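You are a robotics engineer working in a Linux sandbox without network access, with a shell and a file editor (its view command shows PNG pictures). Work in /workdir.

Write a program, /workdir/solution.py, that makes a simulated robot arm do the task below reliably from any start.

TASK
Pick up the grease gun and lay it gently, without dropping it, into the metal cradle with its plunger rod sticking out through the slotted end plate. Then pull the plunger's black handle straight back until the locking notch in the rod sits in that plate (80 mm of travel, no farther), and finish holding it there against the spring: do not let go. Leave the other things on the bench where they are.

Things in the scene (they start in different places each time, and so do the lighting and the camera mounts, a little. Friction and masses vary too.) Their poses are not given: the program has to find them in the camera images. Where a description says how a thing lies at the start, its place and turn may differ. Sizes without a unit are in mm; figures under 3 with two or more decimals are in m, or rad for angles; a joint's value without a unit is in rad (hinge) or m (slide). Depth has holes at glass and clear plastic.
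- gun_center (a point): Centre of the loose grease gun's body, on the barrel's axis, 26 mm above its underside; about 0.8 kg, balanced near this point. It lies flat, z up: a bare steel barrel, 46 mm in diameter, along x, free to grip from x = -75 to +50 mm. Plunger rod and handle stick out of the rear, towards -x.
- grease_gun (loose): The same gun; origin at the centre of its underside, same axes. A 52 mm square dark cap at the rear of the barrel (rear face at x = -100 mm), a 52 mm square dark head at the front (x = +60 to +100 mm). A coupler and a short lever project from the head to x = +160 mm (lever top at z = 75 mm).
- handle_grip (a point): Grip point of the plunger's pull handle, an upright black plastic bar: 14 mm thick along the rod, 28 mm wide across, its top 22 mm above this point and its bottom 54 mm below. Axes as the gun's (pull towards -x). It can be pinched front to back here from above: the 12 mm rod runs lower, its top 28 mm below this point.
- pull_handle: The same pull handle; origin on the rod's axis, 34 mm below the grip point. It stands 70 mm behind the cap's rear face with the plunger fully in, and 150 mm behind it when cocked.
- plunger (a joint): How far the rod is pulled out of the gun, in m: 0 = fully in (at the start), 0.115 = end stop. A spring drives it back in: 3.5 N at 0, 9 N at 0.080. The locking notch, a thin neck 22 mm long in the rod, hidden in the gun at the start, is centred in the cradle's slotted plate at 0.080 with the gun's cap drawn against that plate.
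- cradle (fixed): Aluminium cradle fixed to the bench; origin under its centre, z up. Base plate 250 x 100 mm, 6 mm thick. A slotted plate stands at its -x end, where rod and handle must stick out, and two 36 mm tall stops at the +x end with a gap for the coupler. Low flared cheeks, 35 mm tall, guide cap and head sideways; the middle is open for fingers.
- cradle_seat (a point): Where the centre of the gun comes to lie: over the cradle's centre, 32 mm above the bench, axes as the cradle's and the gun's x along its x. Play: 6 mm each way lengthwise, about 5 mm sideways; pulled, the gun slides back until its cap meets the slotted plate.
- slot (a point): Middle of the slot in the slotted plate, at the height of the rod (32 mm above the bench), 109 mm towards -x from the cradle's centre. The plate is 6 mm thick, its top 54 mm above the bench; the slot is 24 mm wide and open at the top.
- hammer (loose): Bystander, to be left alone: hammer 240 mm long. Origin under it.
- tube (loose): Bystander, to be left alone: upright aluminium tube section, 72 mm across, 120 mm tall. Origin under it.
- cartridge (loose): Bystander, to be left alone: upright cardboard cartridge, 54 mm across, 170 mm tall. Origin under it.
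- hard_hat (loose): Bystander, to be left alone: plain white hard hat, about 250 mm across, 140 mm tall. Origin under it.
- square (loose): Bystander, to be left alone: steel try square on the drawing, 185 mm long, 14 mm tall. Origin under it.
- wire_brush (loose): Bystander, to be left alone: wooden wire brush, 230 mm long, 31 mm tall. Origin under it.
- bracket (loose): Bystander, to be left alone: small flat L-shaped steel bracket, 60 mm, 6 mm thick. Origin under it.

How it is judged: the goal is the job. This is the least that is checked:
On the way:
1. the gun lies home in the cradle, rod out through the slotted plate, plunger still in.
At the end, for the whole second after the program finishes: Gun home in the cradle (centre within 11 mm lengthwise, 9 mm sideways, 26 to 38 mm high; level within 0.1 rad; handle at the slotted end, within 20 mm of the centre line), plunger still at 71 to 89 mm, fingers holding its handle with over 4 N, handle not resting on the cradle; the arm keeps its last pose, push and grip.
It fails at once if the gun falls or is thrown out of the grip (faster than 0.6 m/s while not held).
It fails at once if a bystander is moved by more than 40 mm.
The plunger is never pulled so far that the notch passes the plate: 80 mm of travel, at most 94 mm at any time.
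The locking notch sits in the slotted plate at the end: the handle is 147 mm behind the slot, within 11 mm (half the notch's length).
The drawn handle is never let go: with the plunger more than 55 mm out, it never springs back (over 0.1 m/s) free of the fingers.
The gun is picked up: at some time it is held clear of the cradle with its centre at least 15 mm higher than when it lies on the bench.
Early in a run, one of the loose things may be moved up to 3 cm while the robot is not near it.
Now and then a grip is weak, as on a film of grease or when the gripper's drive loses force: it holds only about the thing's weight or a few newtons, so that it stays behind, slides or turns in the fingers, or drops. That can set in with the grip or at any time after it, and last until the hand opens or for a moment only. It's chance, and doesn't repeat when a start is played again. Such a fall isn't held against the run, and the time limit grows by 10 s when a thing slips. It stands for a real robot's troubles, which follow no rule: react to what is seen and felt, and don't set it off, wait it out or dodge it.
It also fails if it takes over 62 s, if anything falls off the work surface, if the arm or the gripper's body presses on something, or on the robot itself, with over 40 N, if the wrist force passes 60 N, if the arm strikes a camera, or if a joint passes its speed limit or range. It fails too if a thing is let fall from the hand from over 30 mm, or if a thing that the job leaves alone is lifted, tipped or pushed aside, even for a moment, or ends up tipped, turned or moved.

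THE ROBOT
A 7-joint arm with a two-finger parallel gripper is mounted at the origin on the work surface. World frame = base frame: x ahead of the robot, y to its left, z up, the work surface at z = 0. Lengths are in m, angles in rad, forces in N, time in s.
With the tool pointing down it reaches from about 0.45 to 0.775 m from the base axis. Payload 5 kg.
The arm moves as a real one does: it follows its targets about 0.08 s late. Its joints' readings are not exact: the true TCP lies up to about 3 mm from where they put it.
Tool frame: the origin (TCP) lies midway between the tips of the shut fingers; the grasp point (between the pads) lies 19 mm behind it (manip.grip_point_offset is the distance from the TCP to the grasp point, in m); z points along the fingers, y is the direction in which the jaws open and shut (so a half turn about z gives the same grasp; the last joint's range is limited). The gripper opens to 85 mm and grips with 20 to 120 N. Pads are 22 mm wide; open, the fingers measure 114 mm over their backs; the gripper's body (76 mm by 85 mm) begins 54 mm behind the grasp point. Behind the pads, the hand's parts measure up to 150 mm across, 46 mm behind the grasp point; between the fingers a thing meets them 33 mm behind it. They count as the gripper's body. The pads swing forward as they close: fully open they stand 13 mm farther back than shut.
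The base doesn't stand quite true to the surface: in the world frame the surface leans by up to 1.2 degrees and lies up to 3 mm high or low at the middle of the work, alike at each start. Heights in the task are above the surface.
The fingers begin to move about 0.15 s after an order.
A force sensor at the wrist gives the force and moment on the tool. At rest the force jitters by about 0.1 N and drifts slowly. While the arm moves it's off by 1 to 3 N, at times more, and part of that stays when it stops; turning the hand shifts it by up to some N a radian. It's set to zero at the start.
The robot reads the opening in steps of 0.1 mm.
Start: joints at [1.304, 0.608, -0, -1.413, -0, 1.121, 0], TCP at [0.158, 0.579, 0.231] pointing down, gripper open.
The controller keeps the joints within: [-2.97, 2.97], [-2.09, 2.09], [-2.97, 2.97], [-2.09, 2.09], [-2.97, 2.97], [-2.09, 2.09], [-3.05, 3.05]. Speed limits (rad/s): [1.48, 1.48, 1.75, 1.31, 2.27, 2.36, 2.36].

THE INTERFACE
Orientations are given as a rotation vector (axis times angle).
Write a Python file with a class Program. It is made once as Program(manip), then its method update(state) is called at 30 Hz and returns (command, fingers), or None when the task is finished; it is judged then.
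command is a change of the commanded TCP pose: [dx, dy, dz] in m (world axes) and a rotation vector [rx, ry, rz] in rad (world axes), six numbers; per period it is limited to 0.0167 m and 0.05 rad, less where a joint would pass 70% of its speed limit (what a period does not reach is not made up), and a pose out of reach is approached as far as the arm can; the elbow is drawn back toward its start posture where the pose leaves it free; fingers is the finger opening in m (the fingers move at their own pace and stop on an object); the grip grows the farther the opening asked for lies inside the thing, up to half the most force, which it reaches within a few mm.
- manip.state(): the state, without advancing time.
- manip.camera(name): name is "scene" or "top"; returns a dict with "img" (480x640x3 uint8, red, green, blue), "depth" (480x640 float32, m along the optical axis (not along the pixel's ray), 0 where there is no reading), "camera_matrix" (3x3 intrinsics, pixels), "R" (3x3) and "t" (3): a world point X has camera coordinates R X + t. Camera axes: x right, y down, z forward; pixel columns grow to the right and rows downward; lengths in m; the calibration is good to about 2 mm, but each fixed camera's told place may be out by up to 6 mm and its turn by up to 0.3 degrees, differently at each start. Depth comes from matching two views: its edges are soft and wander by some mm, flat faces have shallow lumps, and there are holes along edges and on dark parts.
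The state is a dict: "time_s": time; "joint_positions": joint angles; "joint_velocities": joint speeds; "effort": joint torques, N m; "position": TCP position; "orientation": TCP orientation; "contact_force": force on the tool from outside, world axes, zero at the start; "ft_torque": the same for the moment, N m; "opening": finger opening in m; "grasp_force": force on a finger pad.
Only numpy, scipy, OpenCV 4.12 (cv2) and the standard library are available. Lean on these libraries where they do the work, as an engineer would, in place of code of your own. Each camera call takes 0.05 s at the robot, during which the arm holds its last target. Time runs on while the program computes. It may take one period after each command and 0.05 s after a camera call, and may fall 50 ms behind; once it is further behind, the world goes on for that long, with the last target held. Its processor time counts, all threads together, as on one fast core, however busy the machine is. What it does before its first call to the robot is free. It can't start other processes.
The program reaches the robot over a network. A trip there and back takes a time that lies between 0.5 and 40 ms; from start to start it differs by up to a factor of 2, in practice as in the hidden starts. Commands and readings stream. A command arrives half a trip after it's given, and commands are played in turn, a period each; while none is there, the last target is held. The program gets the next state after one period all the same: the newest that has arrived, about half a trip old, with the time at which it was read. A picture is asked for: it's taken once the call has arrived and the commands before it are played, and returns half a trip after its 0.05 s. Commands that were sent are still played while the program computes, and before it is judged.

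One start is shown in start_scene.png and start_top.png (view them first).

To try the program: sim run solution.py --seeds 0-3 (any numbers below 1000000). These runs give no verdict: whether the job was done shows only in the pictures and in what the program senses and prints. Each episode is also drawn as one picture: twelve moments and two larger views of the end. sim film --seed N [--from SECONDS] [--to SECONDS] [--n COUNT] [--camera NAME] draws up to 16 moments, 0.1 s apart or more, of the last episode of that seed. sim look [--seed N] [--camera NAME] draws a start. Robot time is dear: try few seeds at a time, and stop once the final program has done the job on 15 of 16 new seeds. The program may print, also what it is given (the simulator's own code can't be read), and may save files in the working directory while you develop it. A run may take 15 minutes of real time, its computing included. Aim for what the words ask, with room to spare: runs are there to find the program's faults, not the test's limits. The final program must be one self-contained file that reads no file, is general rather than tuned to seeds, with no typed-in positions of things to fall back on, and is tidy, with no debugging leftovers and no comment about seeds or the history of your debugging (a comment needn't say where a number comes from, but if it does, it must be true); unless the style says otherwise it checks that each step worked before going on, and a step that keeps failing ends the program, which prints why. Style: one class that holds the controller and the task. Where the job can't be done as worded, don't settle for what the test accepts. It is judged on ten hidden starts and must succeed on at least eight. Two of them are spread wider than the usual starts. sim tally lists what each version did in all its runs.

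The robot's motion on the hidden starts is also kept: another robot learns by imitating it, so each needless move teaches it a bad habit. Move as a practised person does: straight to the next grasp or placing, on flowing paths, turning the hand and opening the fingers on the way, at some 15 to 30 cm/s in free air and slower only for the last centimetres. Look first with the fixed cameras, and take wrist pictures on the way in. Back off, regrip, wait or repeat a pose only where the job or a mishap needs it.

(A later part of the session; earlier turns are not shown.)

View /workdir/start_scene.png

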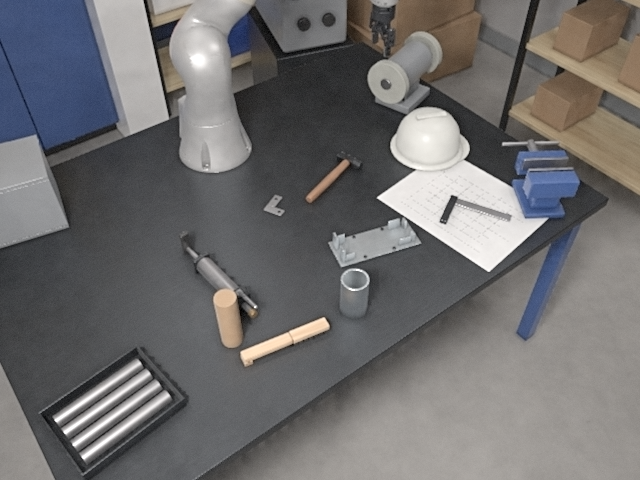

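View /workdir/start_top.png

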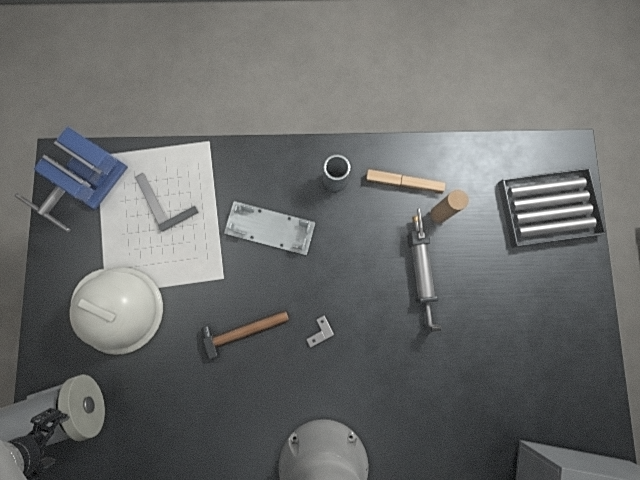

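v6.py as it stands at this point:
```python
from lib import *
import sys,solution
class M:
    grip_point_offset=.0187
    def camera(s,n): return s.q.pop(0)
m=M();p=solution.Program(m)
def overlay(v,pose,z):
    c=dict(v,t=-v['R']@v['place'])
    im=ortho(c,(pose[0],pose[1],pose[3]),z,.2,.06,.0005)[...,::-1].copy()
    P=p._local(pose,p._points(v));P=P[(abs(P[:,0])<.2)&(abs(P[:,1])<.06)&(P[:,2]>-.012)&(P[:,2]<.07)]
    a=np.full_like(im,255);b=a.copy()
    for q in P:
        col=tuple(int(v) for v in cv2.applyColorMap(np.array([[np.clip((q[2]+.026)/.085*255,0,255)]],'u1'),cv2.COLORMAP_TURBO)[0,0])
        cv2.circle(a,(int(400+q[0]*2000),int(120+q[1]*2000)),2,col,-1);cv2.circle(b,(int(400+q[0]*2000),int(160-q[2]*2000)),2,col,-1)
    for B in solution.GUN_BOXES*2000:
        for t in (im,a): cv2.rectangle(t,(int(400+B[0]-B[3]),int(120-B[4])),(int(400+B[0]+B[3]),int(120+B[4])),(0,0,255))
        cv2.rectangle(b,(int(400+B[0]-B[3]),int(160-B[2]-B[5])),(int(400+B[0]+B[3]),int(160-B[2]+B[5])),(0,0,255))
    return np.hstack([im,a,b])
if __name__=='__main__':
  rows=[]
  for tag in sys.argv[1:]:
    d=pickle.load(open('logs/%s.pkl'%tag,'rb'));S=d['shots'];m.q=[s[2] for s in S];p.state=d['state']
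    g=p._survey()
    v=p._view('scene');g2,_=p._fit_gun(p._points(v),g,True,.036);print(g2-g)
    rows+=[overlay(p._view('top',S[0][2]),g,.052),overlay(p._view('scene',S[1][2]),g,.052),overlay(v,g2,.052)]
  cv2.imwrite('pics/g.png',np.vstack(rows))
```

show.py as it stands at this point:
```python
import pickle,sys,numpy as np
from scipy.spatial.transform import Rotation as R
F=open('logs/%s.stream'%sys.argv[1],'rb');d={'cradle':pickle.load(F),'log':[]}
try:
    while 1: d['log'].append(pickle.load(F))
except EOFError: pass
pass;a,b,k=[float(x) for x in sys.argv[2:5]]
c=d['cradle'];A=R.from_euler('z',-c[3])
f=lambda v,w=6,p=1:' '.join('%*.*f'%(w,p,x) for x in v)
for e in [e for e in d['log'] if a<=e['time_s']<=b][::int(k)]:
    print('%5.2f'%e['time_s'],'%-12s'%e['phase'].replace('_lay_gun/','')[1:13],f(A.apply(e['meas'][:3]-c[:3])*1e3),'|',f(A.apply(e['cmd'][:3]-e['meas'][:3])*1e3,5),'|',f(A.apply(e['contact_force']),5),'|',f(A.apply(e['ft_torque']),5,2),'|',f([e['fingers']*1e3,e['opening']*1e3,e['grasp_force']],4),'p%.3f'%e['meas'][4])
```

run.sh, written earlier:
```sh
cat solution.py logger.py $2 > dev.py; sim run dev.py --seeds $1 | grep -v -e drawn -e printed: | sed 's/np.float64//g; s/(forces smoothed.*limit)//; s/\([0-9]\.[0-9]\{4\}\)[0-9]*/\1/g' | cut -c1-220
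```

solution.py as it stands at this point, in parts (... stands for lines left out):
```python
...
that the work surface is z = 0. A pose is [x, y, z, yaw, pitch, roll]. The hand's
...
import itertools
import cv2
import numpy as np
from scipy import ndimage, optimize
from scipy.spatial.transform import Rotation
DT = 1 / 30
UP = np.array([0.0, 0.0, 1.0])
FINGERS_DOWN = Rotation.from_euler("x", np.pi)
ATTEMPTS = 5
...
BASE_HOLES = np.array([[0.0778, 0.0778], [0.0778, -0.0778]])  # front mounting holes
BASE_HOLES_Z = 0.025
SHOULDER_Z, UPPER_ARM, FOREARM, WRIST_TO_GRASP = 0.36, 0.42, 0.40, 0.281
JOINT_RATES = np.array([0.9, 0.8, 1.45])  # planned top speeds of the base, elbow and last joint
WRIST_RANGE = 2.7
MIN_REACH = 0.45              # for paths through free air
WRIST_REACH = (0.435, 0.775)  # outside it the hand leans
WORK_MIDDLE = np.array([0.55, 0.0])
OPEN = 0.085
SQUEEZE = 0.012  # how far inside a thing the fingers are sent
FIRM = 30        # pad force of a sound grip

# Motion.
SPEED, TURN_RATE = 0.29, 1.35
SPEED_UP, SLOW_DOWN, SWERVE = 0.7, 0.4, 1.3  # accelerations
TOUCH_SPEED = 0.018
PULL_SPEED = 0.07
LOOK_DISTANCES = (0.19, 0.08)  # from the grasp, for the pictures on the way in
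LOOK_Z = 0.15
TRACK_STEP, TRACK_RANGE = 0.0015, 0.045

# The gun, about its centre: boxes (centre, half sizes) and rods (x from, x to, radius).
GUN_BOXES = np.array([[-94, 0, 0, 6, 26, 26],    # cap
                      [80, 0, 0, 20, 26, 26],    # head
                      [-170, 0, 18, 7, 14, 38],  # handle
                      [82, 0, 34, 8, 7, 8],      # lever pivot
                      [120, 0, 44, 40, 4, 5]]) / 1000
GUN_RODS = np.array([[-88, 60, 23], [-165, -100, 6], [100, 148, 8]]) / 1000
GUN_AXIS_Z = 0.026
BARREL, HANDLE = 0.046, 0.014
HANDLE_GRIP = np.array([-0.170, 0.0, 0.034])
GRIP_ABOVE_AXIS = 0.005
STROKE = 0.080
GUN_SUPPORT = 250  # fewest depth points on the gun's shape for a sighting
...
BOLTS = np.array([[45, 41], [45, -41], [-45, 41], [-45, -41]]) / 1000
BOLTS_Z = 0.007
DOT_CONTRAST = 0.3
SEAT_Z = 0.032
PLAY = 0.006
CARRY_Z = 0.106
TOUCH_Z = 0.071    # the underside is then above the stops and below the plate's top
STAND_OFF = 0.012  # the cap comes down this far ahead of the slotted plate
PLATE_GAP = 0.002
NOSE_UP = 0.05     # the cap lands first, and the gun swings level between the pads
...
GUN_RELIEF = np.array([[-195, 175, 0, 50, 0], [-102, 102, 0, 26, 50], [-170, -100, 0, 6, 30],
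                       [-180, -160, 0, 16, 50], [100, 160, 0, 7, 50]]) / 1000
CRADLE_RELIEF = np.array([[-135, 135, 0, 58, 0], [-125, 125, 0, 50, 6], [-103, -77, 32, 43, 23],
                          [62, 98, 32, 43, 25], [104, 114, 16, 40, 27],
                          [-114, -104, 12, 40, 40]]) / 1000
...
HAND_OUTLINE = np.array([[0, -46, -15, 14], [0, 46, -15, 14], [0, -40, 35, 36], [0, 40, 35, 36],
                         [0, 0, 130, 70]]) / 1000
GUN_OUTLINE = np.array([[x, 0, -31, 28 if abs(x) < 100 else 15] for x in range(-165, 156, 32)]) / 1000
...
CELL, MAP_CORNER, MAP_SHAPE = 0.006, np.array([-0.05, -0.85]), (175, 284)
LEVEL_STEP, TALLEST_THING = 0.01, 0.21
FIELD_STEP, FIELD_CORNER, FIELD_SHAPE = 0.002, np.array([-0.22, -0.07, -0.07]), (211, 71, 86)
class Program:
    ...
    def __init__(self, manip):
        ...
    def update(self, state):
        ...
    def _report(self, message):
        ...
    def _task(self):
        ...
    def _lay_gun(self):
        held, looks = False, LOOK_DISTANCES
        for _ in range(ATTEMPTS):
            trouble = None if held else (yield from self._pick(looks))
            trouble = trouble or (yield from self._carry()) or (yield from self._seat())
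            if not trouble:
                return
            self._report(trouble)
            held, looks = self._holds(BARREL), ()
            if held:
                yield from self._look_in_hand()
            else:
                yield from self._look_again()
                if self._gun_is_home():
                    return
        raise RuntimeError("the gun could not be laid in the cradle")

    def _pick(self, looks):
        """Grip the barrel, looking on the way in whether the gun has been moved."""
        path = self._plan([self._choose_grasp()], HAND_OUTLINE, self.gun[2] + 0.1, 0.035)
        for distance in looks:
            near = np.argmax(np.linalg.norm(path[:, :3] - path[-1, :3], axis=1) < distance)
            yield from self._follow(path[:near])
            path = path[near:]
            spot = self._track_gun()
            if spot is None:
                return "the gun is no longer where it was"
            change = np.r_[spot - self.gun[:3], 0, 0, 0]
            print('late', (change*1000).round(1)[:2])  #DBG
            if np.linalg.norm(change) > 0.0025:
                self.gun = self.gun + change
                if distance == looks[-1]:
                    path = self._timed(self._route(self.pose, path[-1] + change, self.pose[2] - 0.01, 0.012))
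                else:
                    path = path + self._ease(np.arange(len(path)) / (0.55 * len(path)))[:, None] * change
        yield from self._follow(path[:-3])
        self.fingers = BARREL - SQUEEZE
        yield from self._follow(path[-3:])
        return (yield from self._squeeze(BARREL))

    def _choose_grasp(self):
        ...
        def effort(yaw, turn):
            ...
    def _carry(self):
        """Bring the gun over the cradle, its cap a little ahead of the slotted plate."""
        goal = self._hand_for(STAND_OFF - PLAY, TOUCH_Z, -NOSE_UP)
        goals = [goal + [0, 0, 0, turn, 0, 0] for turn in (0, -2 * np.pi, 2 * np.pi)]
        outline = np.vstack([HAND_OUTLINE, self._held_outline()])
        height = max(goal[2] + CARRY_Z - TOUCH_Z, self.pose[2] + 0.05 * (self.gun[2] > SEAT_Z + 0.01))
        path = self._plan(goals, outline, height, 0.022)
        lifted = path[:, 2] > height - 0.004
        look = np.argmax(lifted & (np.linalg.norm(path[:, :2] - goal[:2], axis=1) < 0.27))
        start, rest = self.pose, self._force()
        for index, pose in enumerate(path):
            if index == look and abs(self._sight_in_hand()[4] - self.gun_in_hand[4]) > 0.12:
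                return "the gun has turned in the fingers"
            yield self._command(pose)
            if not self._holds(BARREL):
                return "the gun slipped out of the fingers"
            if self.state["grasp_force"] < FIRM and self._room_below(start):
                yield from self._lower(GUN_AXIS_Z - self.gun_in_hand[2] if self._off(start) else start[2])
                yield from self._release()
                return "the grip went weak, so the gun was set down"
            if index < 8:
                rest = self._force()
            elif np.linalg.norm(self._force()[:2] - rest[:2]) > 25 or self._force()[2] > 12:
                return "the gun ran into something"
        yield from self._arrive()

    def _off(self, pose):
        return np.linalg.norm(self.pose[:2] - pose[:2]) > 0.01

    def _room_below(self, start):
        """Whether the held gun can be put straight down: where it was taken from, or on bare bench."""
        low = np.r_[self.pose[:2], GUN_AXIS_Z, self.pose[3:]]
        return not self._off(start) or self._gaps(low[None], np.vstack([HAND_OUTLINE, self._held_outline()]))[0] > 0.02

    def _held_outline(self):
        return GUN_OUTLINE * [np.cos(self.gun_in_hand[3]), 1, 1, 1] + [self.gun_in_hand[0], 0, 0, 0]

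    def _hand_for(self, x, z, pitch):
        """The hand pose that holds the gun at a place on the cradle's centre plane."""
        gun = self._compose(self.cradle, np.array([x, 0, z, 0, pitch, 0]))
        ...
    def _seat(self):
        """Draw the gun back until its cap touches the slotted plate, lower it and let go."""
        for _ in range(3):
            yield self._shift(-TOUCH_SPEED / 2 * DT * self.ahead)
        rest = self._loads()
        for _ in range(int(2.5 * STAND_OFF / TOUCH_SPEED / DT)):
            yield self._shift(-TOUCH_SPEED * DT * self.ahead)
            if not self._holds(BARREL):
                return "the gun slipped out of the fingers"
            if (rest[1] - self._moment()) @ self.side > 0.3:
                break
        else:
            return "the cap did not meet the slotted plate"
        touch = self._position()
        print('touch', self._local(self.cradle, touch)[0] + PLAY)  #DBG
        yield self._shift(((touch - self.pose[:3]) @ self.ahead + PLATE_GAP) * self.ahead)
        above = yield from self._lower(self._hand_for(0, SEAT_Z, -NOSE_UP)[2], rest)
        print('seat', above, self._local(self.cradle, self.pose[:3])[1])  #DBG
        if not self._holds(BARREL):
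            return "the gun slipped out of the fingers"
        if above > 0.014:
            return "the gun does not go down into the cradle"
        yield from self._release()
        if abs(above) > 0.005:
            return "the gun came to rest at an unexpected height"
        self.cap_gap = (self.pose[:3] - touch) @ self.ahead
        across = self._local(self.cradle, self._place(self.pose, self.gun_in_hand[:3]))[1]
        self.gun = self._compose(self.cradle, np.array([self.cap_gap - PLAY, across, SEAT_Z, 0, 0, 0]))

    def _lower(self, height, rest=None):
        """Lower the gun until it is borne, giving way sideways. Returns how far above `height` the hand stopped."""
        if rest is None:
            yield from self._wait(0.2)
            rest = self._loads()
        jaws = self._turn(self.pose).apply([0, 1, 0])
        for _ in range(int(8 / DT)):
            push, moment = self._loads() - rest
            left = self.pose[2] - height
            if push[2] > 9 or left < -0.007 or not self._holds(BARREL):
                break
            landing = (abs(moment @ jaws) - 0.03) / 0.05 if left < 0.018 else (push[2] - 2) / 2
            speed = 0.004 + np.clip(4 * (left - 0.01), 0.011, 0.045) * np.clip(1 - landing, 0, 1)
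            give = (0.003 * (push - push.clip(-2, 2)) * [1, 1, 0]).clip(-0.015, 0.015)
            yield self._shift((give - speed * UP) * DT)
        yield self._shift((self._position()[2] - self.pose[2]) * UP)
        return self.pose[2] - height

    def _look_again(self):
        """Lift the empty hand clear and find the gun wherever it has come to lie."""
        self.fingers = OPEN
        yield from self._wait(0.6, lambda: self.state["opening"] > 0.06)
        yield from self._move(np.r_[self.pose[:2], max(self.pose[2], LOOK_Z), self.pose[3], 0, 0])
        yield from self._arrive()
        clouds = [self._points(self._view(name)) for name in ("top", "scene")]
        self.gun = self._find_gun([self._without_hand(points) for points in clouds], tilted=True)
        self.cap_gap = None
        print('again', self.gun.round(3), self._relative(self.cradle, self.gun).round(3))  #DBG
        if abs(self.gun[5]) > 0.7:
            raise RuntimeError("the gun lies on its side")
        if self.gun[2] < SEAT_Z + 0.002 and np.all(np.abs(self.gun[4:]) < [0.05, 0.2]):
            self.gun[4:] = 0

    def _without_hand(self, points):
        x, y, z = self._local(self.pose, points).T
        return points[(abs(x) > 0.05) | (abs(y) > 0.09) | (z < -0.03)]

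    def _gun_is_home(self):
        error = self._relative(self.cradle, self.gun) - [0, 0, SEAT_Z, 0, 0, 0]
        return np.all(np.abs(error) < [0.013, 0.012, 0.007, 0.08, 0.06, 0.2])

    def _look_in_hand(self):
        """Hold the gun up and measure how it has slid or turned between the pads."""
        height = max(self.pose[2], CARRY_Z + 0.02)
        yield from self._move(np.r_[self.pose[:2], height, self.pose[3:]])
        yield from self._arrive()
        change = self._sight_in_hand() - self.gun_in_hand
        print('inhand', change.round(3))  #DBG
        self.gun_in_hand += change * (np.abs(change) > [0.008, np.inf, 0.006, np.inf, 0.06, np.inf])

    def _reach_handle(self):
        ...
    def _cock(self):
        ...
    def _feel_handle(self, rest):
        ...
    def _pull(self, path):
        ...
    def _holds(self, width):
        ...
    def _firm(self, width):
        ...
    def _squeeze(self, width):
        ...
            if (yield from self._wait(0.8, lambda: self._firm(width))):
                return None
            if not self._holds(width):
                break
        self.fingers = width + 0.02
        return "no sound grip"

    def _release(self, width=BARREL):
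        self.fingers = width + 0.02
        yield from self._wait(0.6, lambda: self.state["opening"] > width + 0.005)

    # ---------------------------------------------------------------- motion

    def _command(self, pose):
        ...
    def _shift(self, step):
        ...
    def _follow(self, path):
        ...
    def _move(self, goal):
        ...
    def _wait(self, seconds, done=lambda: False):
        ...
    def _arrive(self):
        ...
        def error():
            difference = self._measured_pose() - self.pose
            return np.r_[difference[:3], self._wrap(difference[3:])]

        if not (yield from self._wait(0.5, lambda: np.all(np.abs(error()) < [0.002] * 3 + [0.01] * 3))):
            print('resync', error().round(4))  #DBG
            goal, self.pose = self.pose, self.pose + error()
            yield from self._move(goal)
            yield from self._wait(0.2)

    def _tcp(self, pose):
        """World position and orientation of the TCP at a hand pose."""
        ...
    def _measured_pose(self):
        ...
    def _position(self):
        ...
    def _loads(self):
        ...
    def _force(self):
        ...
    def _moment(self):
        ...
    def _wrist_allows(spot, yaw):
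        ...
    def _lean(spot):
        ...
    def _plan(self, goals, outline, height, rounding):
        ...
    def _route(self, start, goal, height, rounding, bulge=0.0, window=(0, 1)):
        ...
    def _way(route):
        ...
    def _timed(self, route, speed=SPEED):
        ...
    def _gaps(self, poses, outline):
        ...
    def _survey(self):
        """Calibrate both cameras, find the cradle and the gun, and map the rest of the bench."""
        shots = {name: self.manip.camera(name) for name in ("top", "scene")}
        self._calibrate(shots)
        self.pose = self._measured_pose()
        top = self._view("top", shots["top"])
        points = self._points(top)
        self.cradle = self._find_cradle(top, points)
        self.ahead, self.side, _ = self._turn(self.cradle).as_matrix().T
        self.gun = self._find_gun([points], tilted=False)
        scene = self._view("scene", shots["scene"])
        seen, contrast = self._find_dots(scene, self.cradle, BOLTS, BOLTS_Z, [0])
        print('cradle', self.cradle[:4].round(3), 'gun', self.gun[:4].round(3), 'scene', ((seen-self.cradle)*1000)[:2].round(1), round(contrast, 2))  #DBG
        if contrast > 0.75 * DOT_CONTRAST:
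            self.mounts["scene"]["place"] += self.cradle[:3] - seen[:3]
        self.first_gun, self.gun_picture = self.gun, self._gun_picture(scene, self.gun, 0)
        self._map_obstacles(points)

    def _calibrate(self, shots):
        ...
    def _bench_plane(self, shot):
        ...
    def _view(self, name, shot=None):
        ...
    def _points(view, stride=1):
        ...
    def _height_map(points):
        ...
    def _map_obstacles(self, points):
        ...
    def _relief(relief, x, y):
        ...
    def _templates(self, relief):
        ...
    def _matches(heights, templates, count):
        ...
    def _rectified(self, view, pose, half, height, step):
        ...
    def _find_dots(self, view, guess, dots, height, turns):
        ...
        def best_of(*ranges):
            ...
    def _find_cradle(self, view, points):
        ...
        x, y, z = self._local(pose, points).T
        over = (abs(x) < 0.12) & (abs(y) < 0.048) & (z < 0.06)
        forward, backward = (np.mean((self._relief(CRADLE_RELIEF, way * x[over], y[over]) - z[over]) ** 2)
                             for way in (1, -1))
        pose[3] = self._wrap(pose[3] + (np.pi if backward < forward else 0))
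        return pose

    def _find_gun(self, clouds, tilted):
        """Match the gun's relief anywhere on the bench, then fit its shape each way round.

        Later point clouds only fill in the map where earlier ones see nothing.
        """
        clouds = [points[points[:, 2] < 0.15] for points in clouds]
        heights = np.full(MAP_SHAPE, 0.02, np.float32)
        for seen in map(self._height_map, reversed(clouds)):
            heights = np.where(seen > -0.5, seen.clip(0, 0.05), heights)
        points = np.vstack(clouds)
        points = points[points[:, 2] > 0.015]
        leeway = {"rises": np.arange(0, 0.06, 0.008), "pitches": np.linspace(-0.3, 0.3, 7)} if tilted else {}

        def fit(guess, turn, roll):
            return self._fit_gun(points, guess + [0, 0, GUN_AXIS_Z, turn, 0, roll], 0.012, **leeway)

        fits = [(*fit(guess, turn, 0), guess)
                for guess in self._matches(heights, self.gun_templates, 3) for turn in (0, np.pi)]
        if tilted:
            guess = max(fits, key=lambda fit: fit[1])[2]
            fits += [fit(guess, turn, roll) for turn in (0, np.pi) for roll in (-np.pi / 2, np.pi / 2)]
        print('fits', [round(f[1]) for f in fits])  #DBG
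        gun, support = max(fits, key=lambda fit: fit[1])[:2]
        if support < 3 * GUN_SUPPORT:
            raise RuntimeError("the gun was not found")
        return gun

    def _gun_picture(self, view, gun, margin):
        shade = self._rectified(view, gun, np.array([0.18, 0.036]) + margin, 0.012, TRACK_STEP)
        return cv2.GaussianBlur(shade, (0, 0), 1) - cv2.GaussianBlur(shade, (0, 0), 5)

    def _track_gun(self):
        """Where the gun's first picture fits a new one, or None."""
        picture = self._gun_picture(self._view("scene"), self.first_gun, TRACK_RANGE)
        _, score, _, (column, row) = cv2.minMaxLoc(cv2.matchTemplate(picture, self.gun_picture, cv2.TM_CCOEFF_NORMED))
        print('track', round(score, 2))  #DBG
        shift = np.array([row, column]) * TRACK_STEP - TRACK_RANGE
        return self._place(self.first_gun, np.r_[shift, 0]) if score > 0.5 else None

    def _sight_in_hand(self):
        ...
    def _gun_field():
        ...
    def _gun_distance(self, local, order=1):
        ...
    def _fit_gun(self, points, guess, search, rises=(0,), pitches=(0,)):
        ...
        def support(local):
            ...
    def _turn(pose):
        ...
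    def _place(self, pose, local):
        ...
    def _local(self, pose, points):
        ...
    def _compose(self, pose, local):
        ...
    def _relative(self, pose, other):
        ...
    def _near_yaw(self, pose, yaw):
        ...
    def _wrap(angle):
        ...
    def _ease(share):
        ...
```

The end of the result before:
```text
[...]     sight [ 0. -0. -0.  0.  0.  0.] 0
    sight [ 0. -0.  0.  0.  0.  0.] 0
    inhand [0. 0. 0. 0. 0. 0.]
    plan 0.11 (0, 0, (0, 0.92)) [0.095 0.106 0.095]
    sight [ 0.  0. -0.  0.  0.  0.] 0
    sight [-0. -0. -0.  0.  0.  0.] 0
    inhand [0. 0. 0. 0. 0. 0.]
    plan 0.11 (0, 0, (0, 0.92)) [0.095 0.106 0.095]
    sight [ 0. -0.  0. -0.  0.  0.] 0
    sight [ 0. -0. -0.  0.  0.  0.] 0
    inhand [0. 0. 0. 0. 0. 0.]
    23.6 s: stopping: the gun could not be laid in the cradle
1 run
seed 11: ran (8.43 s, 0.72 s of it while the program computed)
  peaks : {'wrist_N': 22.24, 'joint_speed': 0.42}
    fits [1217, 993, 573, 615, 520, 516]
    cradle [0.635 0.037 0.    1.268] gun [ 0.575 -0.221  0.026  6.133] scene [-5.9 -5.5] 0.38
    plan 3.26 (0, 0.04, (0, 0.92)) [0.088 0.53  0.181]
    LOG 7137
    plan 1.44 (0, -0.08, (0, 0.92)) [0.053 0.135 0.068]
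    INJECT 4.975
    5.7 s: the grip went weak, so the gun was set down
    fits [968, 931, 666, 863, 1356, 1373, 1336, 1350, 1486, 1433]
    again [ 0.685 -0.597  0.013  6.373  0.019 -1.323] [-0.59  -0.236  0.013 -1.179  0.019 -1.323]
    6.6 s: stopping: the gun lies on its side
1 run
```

```bash
cd /workdir; cat > v9.py <<'E'
from v6 import *
d=pickle.load(open('logs/%s.pkl'%sys.argv[1],'rb'));S=d['shots'];m.q=[s[2] for s in S];p.state=d['state']
p._survey()
k=[i for i,s in enumerate(S) if s[0]=='top'][int(sys.argv[2])]
p.pose=S[k][3];print(p.pose)
V=[p._view(n,S[k+i][2]) for i,n in enumerate(('top','scene'))]
C=[p._without_hand(p._points(v)) for v in V]
H=[p._height_map(c[c[:,2]<.15]) for c in C]
ims=[]
for h in H:
    im=cv2.applyColorMap(np.clip(h/.1*255,0,255).astype('u1'),cv2.COLORMAP_TURBO);im[h<-.5]=255
    ims.append(cv2.resize(im[::-1,::-1],(960,592),interpolation=cv2.INTER_NEAREST))
cv2.imwrite('pics/g.png',np.vstack([np.hstack(ims),np.hstack([cv2.resize(v['img'][...,::-1],None,fx=1.5,fy=1.5) for v in V])]))
print(p._find_gun(C,True))
E
python3 v9.py 7137 1; python3 show.py 7137 4.8 6 1 | cut -c1-125
```

View /workdir/pics/g.png

```text
fits [1217, 993, 573, 615, 520, 516]
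cradle [0.635 0.037 0.    1.268] gun [ 0.575 -0.221  0.026  6.133] scene [-5.9 -5.5] 0.38
[ 0.5668 -0.195   0.15   -0.1498  0.      0.    ]
fits [968, 931, 666, 863, 1356, 1373, 1336, 1350, 1486, 1433]
[ 0.6847 -0.5968  0.0128  6.3728  0.0193 -1.3226]
 4.81 pick/_squeez -241.9   -3.8   31.0 |  -0.0  -0.0   0.0 |   0.9   1.0   0.1 | -0.00  0.01  0.01 | 34.0 67.0  0.0 p0.000
 4.84 pick/_squeez -241.9   -3.8   31.0 |  -0.0  -0.0   0.0 |   0.8   1.0   0.1 | -0.00  0.00  0.01 | 34.0 62.2  0.0 p0.000
 4.88 pick/_squeez -241.9   -3.8   31.0 |   0.0  -0.0   0.0 |   0.9   0.9   0.2 |  0.00  0.01  0.01 | 34.0 57.4  0.0 p0.000
 4.91 pick/_squeez -241.9   -3.8   31.0 |  -0.0  -0.0   0.0 |   0.9   1.1   0.2 | -0.01  0.00  0.01 | 34.0 52.4  0.0 p0.000
 4.94 pick/_squeez -242.1   -3.9   31.0 |   0.2   0.1  -0.1 |  -1.6   0.3   1.3 | -0.02  0.15  0.01 | 34.0 47.4  0.0 p-0.000
 4.97 carry        -241.9   -4.0   31.3 |   0.0   0.2   0.6 |  -0.0   0.6  21.7 |  0.42 -0.24  0.06 | 34.0 44.3 58.5 p-0.000
 5.01 carry        -241.9   -4.1   31.4 |   0.0   0.3   2.0 |   0.6   3.5  14.4 |  0.48 -0.12  0.07 | 34.0 44.3 59.4 p-0.000
 5.04 carry        -241.9   -4.0   31.6 |   0.0   0.2   4.2 |   0.3  -0.7  -1.3 | -0.33 -0.05  0.06 | 34.0 44.1 61.0 p-0.000
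 5.08 carry        -241.9   -3.8   32.0 |  -0.0  -0.0   7.0 |   0.2   1.6  -9.3 | -0.03  0.01  0.01 | 34.0 44.1 62.1 p0.000
 5.11 carry        -241.9   -3.5   33.0 |  -0.0  -0.3   9.8 |   0.8   2.3  -9.1 | -0.01 -0.01  0.01 | 34.0 44.1 62.1 p0.001
 5.14 carry        -241.9   -3.4   35.0 |  -0.0  -0.4  12.6 |   1.2   1.9  -8.1 | -0.02 -0.01 -0.01 | 34.0 44.7 41.7 p0.001
 5.17 carry/_lower -241.9   -3.4   37.7 |  -0.0  -0.4   9.8 |   1.4   1.3  -0.4 | -0.02  0.00  0.01 | 34.0 48.7  0.0 p0.001
 5.21 carry/_lower -241.9   -3.5   41.4 |  -0.0  -0.3   6.2 |   1.5   2.5  -0.3 |  0.04  0.01  0.00 | 34.0 49.9  0.0 p0.001
 5.24 carry/_lower -241.9   -3.8   44.6 |   0.0  -0.0   3.0 |   0.6   0.7   3.4 | -0.01  0.01  0.01 | 34.0 50.0  0.0 p0.000
 5.28 carry/_lower -241.9   -4.0   46.5 |   0.0   0.2   1.1 |   0.4   0.8   2.1 | -0.01  0.00  0.02 | 34.0 50.0  0.0 p-0.000
 5.31 carry/_lower -241.9   -4.1   47.3 |   0.0   0.2   0.3 |   0.7   1.4   1.0 | -0.01  0.02  0.01 | 34.0 50.0  0.0 p-0.001
 5.34 carry/_lower -241.9   -4.0   47.5 |   0.0   0.2   0.0 |   0.8   1.6   0.4 |  0.01  0.01  0.00 | 34.0 50.0  0.0 p-0.000
 5.38 carry/_lower -241.9   -3.9   47.6 |  -0.0   0.1   0.0 |   0.8   1.7   0.1 |  0.00  0.01  0.02 | 34.0 50.0  0.0 p-0.000
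 5.41 carry/_relea -241.9   -3.9   47.6 |  -0.0   0.1  -0.0 |   0.6   1.5   0.1 |  0.01  0.00  0.02 | 66.0 50.0  0.0 p-0.000
 5.44 carry/_relea -241.9   -3.9   47.6 |  -0.0   0.1  -0.0 |   0.7   1.5  -0.0 | -0.00  0.00  0.00 | 66.0 49.5  0.0 p-0.000
 5.47 carry/_relea -241.9   -3.9   47.6 |   0.0   0.0  -0.0 |  -7.1   1.0   5.0 | -0.15  1.95  0.00 | 66.0 45.3  4.9 p-0.000
 5.51 carry/_relea -242.0   -4.0   47.8 |   0.1   0.1  -0.2 |   2.6   9.4  37.4 |  1.80  0.32  0.01 | 66.0 41.1 50.8 p-0.000
 5.54 carry/_relea -242.0   -4.0   48.1 |   0.0   0.2  -0.5 |   0.9   7.8  22.5 |  1.34  0.33  0.00 | 66.0 40.2 58.3 p-0.000
 5.58 carry/_relea -242.0   -4.0   48.2 |   0.1   0.2  -0.6 |   0.1   2.5   7.2 |  0.23  0.39 -0.02 | 66.0 40.8 41.4 p-0.000
 5.61 carry/_relea -241.9   -4.0   47.9 |   0.0   0.1  -0.3 |   0.5   1.7   0.0 |  0.01  0.00  0.01 | 66.0 45.0  0.0 p-0.000
 5.64 carry/_relea -241.9   -3.9   47.7 |   0.0   0.1  -0.1 |   0.9   1.6  -0.1 |  0.00  0.00  0.00 | 66.0 49.7  0.0 p-0.000
 5.67 look_again/_ -241.9   -3.8   47.6 |   0.0   0.0  -0.0 |   0.7   1.3  -0.1 |  0.00  0.00  0.02 | 85.0 54.6  0.0 p-0.000
 5.71 look_again/_ -241.9   -3.8   47.6 |  -0.0   0.0  -0.0 |   0.5   1.3   0.1 | -0.01  0.00  0.02 | 85.0 59.5  0.0 p-0.000
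 5.74 look_again/_ -241.9   -3.8   47.6 |   0.0   0.0   0.6 |   0.5   1.2   0.3 |  0.01  0.01  0.02 | 85.0 64.4  0.0 p-0.000
 5.78 look_again/_ -241.9   -3.8   47.6 |  -0.0   0.0   1.9 |   0.6   1.2   0.1 |  0.00  0.00  0.01 | 85.0 65.8  0.0 p-0.000
 5.81 look_again/_ -241.9   -3.8   47.7 |  -0.0  -0.1   4.0 |   0.4   1.1  -0.6 |  0.00  0.01  0.02 | 85.0 65.9  0.0 p0.000
 5.84 look_again/_ -241.9   -3.7   48.3 |  -0.0  -0.1   6.4 |   0.4   1.2  -0.9 | -0.01  0.01  0.00 | 85.0 66.5  0.0 p0.000
 5.88 look_again/_ -241.9   -3.7   49.3 |  -0.0  -0.1   9.0 |   0.4   0.8  -0.8 |  0.00  0.01  0.01 | 85.0 70.7  0.0 p0.000
 5.91 look_again/_ -241.9   -3.7   51.1 |  -0.0  -0.2  11.6 |   1.6   1.0  -1.3 | -0.00  0.01  0.01 | 85.0 75.2  0.0 p0.000
 5.94 look_again/_ -241.9   -3.6   53.7 |  -0.0  -0.2  14.3 |   0.8   0.5  -1.0 | -0.01  0.01  0.02 | 85.0 79.6  0.0 p0.000
 5.97 look_again/_ -241.9   -3.6   57.0 |  -0.0  -0.2  17.0 |   0.4   1.4  -1.6 |  0.01  0.01  0.02 | 85.0 83.8  0.0 p0.001
```

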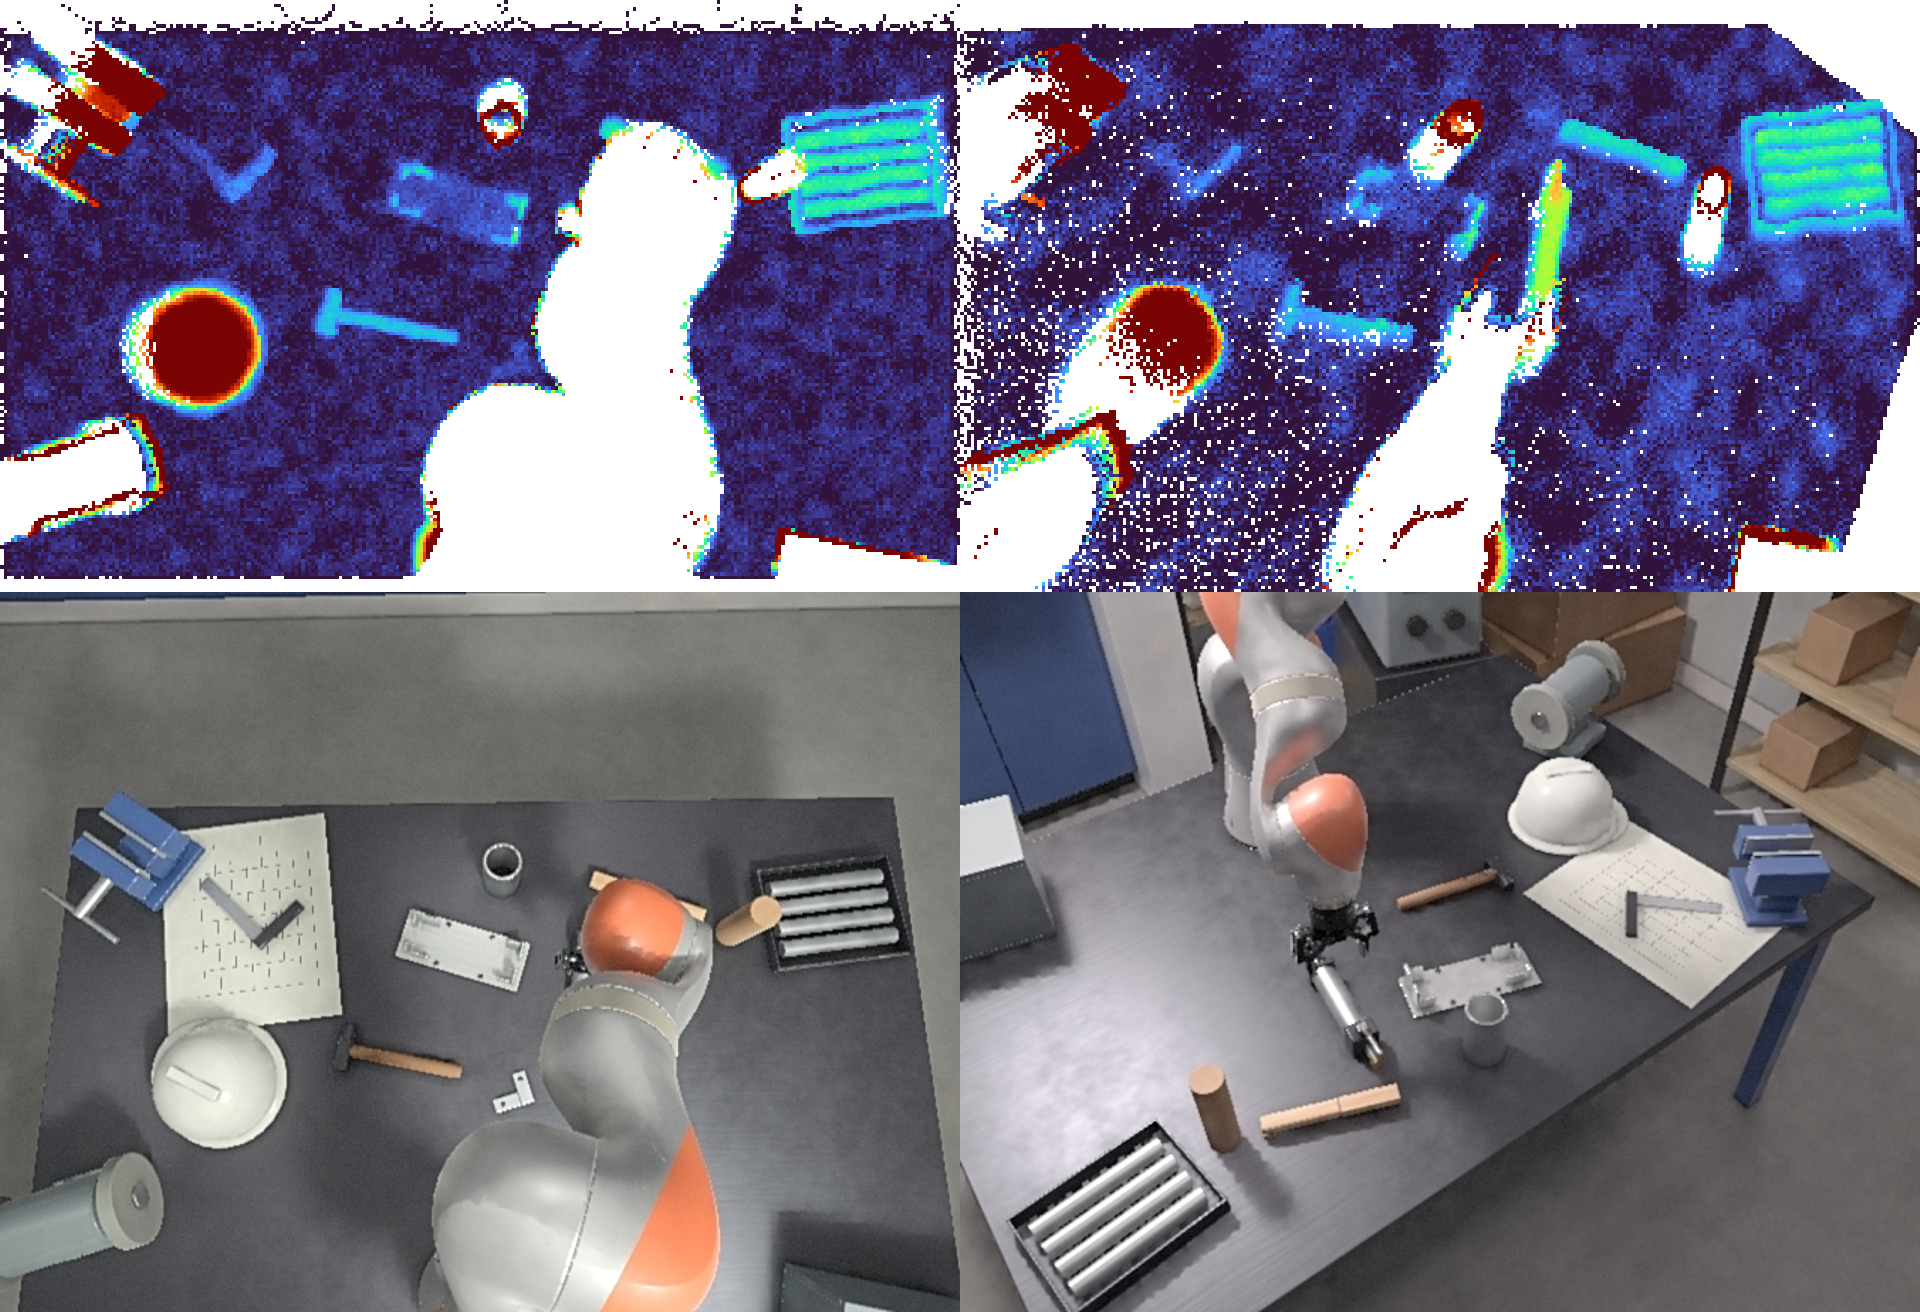

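```bash
cd /workdir; python3 - <<'E'
s=open('solution.py').read()
def rep(a,b):
    global s
    assert s.count(a)==1,a
    s=s.replace(a,b)
def between(a,b,new):
    global s
    i=s.index(a);j=s.index(b,i);s=s[:i]+new+s[j:]
rep("""            held, looks = self._holds(BARREL), ()
            if held:
                yield from self._look_in_hand()
            else:
""","""            looks = ()
            held = self._holds(BARREL) and (yield from self._look_in_hand())
            if not held:
""")
between("    def _look_again(self):","    def _gun_is_home","""    def _look_again(self):
        \"\"\"Find the gun after a mishap: from just above if it stayed behind, else with the arm swung aside.\"\"\"
        self.fingers, self.cap_gap, lost = OPEN, None, self.pose
        yield from self._wait(0.6, lambda: self.state["opening"] > 0.06)
        if np.linalg.norm(lost[:2] - self.first_gun[:2]) < 0.06:
            yield from self._move(np.r_[lost[:2], max(lost[2], GUN_AXIS_Z + LOOK_DISTANCES[-1]), lost[3:]])
            spot = self._track_gun(0.7)
            if spot is not None:
                self.gun = np.r_[spot, self.first_gun[3:]]
                return
        bearing = np.arctan2(lost[1], lost[0]) + SWING
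        aside = np.r_[0.55 * np.cos(bearing), 0.55 * np.sin(bearing), LOOK_Z, lost[3] + SWING, 0, 0]
        yield from self._follow(self._plan([aside], HAND_OUTLINE, LOOK_Z - 0.06, 0.03))
        clouds = [self._points(self._view(name)) for name in ("top", "scene")]
        self.gun = self._find_gun(clouds, near=lost)
        print('again', self.gun.round(3), self._relative(self.cradle, self.gun).round(3))  #DBG
        if abs(self.gun[5]) > 0.7:
            raise RuntimeError("the gun lies on its side")
        if self.gun[2] < SEAT_Z + 0.002 and np.all(np.abs(self.gun[4:]) < [0.05, 0.2]):
            self.gun[4:] = 0

""")
rep("LOOK_Z = 0.15\n","LOOK_Z, SWING = 0.23, 0.6      # where the hand gets out of the cameras' way\n")
rep('''        """Hold the gun up and measure how it has slid or turned between the pads."""''','''        """Hold the gun up and measure how it has slid or turned between the pads. Returns whether it is there."""''')
rep("""        change = self._sight_in_hand() - self.gun_in_hand
""","""        yield from self._wait(0.2)
        if not self._holds(BARREL) or self._force()[2] > -3:
            return False
        change = self._sight_in_hand() - self.gun_in_hand
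""")
rep("np.inf, 0.06, np.inf])\n","np.inf, 0.06, np.inf])\n        return True\n")
rep("spot = self._track_gun()","spot = self._track_gun(0.5)")
rep("def _track_gun(self):","def _track_gun(self, least_score):")
rep("if score > 0.5 else","if score > least_score else")
rep("self._find_gun([points], tilted=False)","self._find_gun([points])")
between("    def _find_gun(self","        if support < 3 * GUN",'''    def _find_gun(self, clouds, near=None):
        """Match the gun's relief, then fit its shape each way round.

        It lies flat anywhere on the bench, or anyhow if it was lost near a given place.
        Later point clouds only fill in the map where earlier ones see nothing.
        """
        clouds = [points[points[:, 2] < 0.15] for points in clouds]
        rolls, leeway = (0,), {}
        if near is not None:
            clouds = [points[np.linalg.norm(points[:, :2] - near[:2], axis=1) < 0.32] for points in clouds]
            rolls = (0, -np.pi / 2, np.pi / 2)
            leeway = {"rises": np.arange(0, 0.06, 0.008), "pitches": np.linspace(-0.3, 0.3, 7)}
        heights = np.zeros(MAP_SHAPE, np.float32)
        for seen in map(self._height_map, reversed(clouds)):
            heights = np.where(seen > -0.5, seen.clip(0, 0.05), heights)
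        points = np.vstack(clouds)
        points = points[points[:, 2] > 0.015]
        fits = [self._fit_gun(points, guess + [0, 0, GUN_AXIS_Z, turn, 0, roll], 0.012, **leeway)
                for guess in self._matches(heights, self.gun_templates, 3) for turn in (0, np.pi) for roll in rolls]
        print('fits', [round(f[1]) for f in fits])  #DBG
        gun, support = max(fits, key=lambda fit: fit[1])
''')
between("        start, rest = self.pose, self._force()","    def _held_outline",'''        start, weak = self.pose, 0
        for index, pose in enumerate(path):
            if index == look and abs(self._sight_in_hand()[4] - self.gun_in_hand[4]) > 0.12:
                return "the gun has turned in the fingers"
            yield self._command(pose)
            if not self._holds(BARREL):
                return "the gun slipped out of the fingers"
            weak = 0 if self._firm(BARREL) else weak + 1
            if weak > 3 and (yield from self._set_down(start, outline)):
                return "the grip went weak, so the gun was set down"
            if index > 8 and (np.linalg.norm(self._force()[:2]) > 25 or self._force()[2] > 8):
                return "the gun ran into something"
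        yield from self._arrive()

    def _set_down(self, start, outline):
        """Put the gun straight down, if it is over the place it came from or over bare bench."""
        below = self.pose.copy()
        below[2] = GUN_AXIS_Z + GRIP_ABOVE_AXIS
        if np.linalg.norm(below[:2] - start[:2]) < 0.01:
            below[2] = start[2]
        elif self._gaps(below[None], outline)[0] < 0.02:
            return False
        yield from self._wait(0.2)
        yield from self._lower(below[2], self._loads())
        yield from self._release(BARREL)
        return True

''')
rep("""        if rest is None:
            yield from self._wait(0.2)
            rest = self._loads()
""","")
rep("def _lower(self, height, rest=None)","def _lower(self, height, rest)")
rep("        yield from self._release()\n","        yield from self._release(BARREL)\n")
rep("width=BARREL):","width):")
open('solution.py','w').write(s)
E
cat > t.sh <<'E'
(cat inj.py; echo "MODE=$2") > m.py; sh run.sh $1 m.py | grep -v -e '^ *late' -e '^ *plan'
E
sh t.sh 12 "('carry', lambda s: True, .048, .35, True)"
sh t.sh 11 "('carry', lambda s: .12<dist(s)<.17, .048, .25, True)"
sh t.sh 13 "('carry', lambda s: dist(s)<.33, .0457, 99, False)"
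```

```text
seed 12: stopped at 6.32 s: the program stopped with an error, or used up its computing time (6.32 s, 0.27 s of it while the program computed)
  peaks : {'wrist_N': 19.22, 'joint_speed': 0.39}
    Traceback (most recent call last):
      File "/workdir/dev.py", line 871, in update
        return super().update(st)
               ~~~~~~~~~~~~~~^^^^
      File "/workdir/dev.py", line 851, in update
        out = super().update(st)
      File "/workdir/dev.py", line 103, in update
        return next(self.steps, None)
      File "/workdir/dev.py", line 115, in _task
        yield from self._lay_gun()
      File "/workdir/dev.py", line 122, in _lay_gun
        trouble = None if held else (yield from self._pick(looks))
                                     ^^^^^^^^^^^^^^^^^^^^^^^^^^^^
      File "/workdir/dev.py", line 137, in _pick
        path = self._plan([self._choose_grasp()], HAND_OUTLINE, self.gun[2] + 0.1, 0.035)
      File "/workdir/dev.py", line 492, in _plan
        cost += 200 * max(np.clip(min(gaps[0], gaps[-1]), 0.02, 0.045) - gaps.min(), 0)
                                      ~~~~^^^
    IndexError: index 0 is out of bounds for axis 0 with size 0
    fits [1265, 1007, 542, 543, 552, 524]
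    cradle [0.563 0.29  0.    1.361] gun [ 0.506 -0.283  0.026  1.026] scene [8.7 2.2] 0.41
    LOG 8996
    track 0.91
    track 0.9
    INJECT 5.0833
    6.1 s: the grip went weak, so the gun was set down
    track 0.89
1 run
seed 11: ran (22.22 s, 0.78 s of it while the program computed)
  peaks : {'wrist_N': 23.85, 'joint_speed': 0.61}
    fits [1217, 993, 573, 615, 468, 317]
    cradle [0.635 0.037 0.    1.268] gun [ 0.575 -0.221  0.026  6.133] scene [-5.9 -5.5] 0.38
    LOG 7137
    track 0.91
    track 0.61
    sight [ 0.004  0.002 -0.008 -0.01   0.011 -0.   ] 498
    INJECT 6.0417
    6.5 s: the gun slipped out of the fingers
    fits [2201, 2028, 2010, 1790, 1757, 1784, 795, 846, 679, 733, 760, 791, 293, 334, 292, 293, 329, 367]
    again [ 0.468  0.017  0.025  1.027  0.002 -0.085] [-0.069  0.153  0.025 -0.241  0.002 -0.085]
    sight [-0.007  0.004 -0.007  0.041  0.028  0.014] 527
    touch -0.0003
    seat 0.0038 0.0001
    handle -0.0033 0.0024
    end [ 0.2  0.7 -0. ] q4 -1.5252
    20.9 s: holding the drawn plunger against 9.2 N
1 run
seed 13: ran (25.27 s, 0.68 s of it while the program computed)
  peaks : {'wrist_N': 17.94, 'joint_speed': 0.56}
    fits [1360, 1084, 551, 568, 530, 520]
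    cradle [0.544 0.192 0.    1.421] gun [ 0.502 -0.257  0.025  3.361] scene [-0.7  2.1] 0.34
    LOG 2744
    track 0.94
    track 0.88
    INJECT 6.0167
    8.9 s: the grip went weak, so the gun was set down
    fits [2098, 2084, 1906, 1747, 1669, 1668, 476, 489, 476, 485, 485, 484, 187, 189, 179, 196, 195, 195]
    again [ 0.516 -0.071  0.026  2.435  0.004  0.096] [-0.264 -0.012  0.026  1.014  0.004  0.096]
    sight [ 0.005 -0.005 -0.015 -0.001  0.08  -0.034] 405
    touch 0.0015
    seat -0.0001 8.8913e-05
    handle -5.5511e-17 0.0025
    end [0.  0.6 0. ] q4 -1.8187
    24.0 s: holding the drawn plunger against 9.6 N
1 run
```

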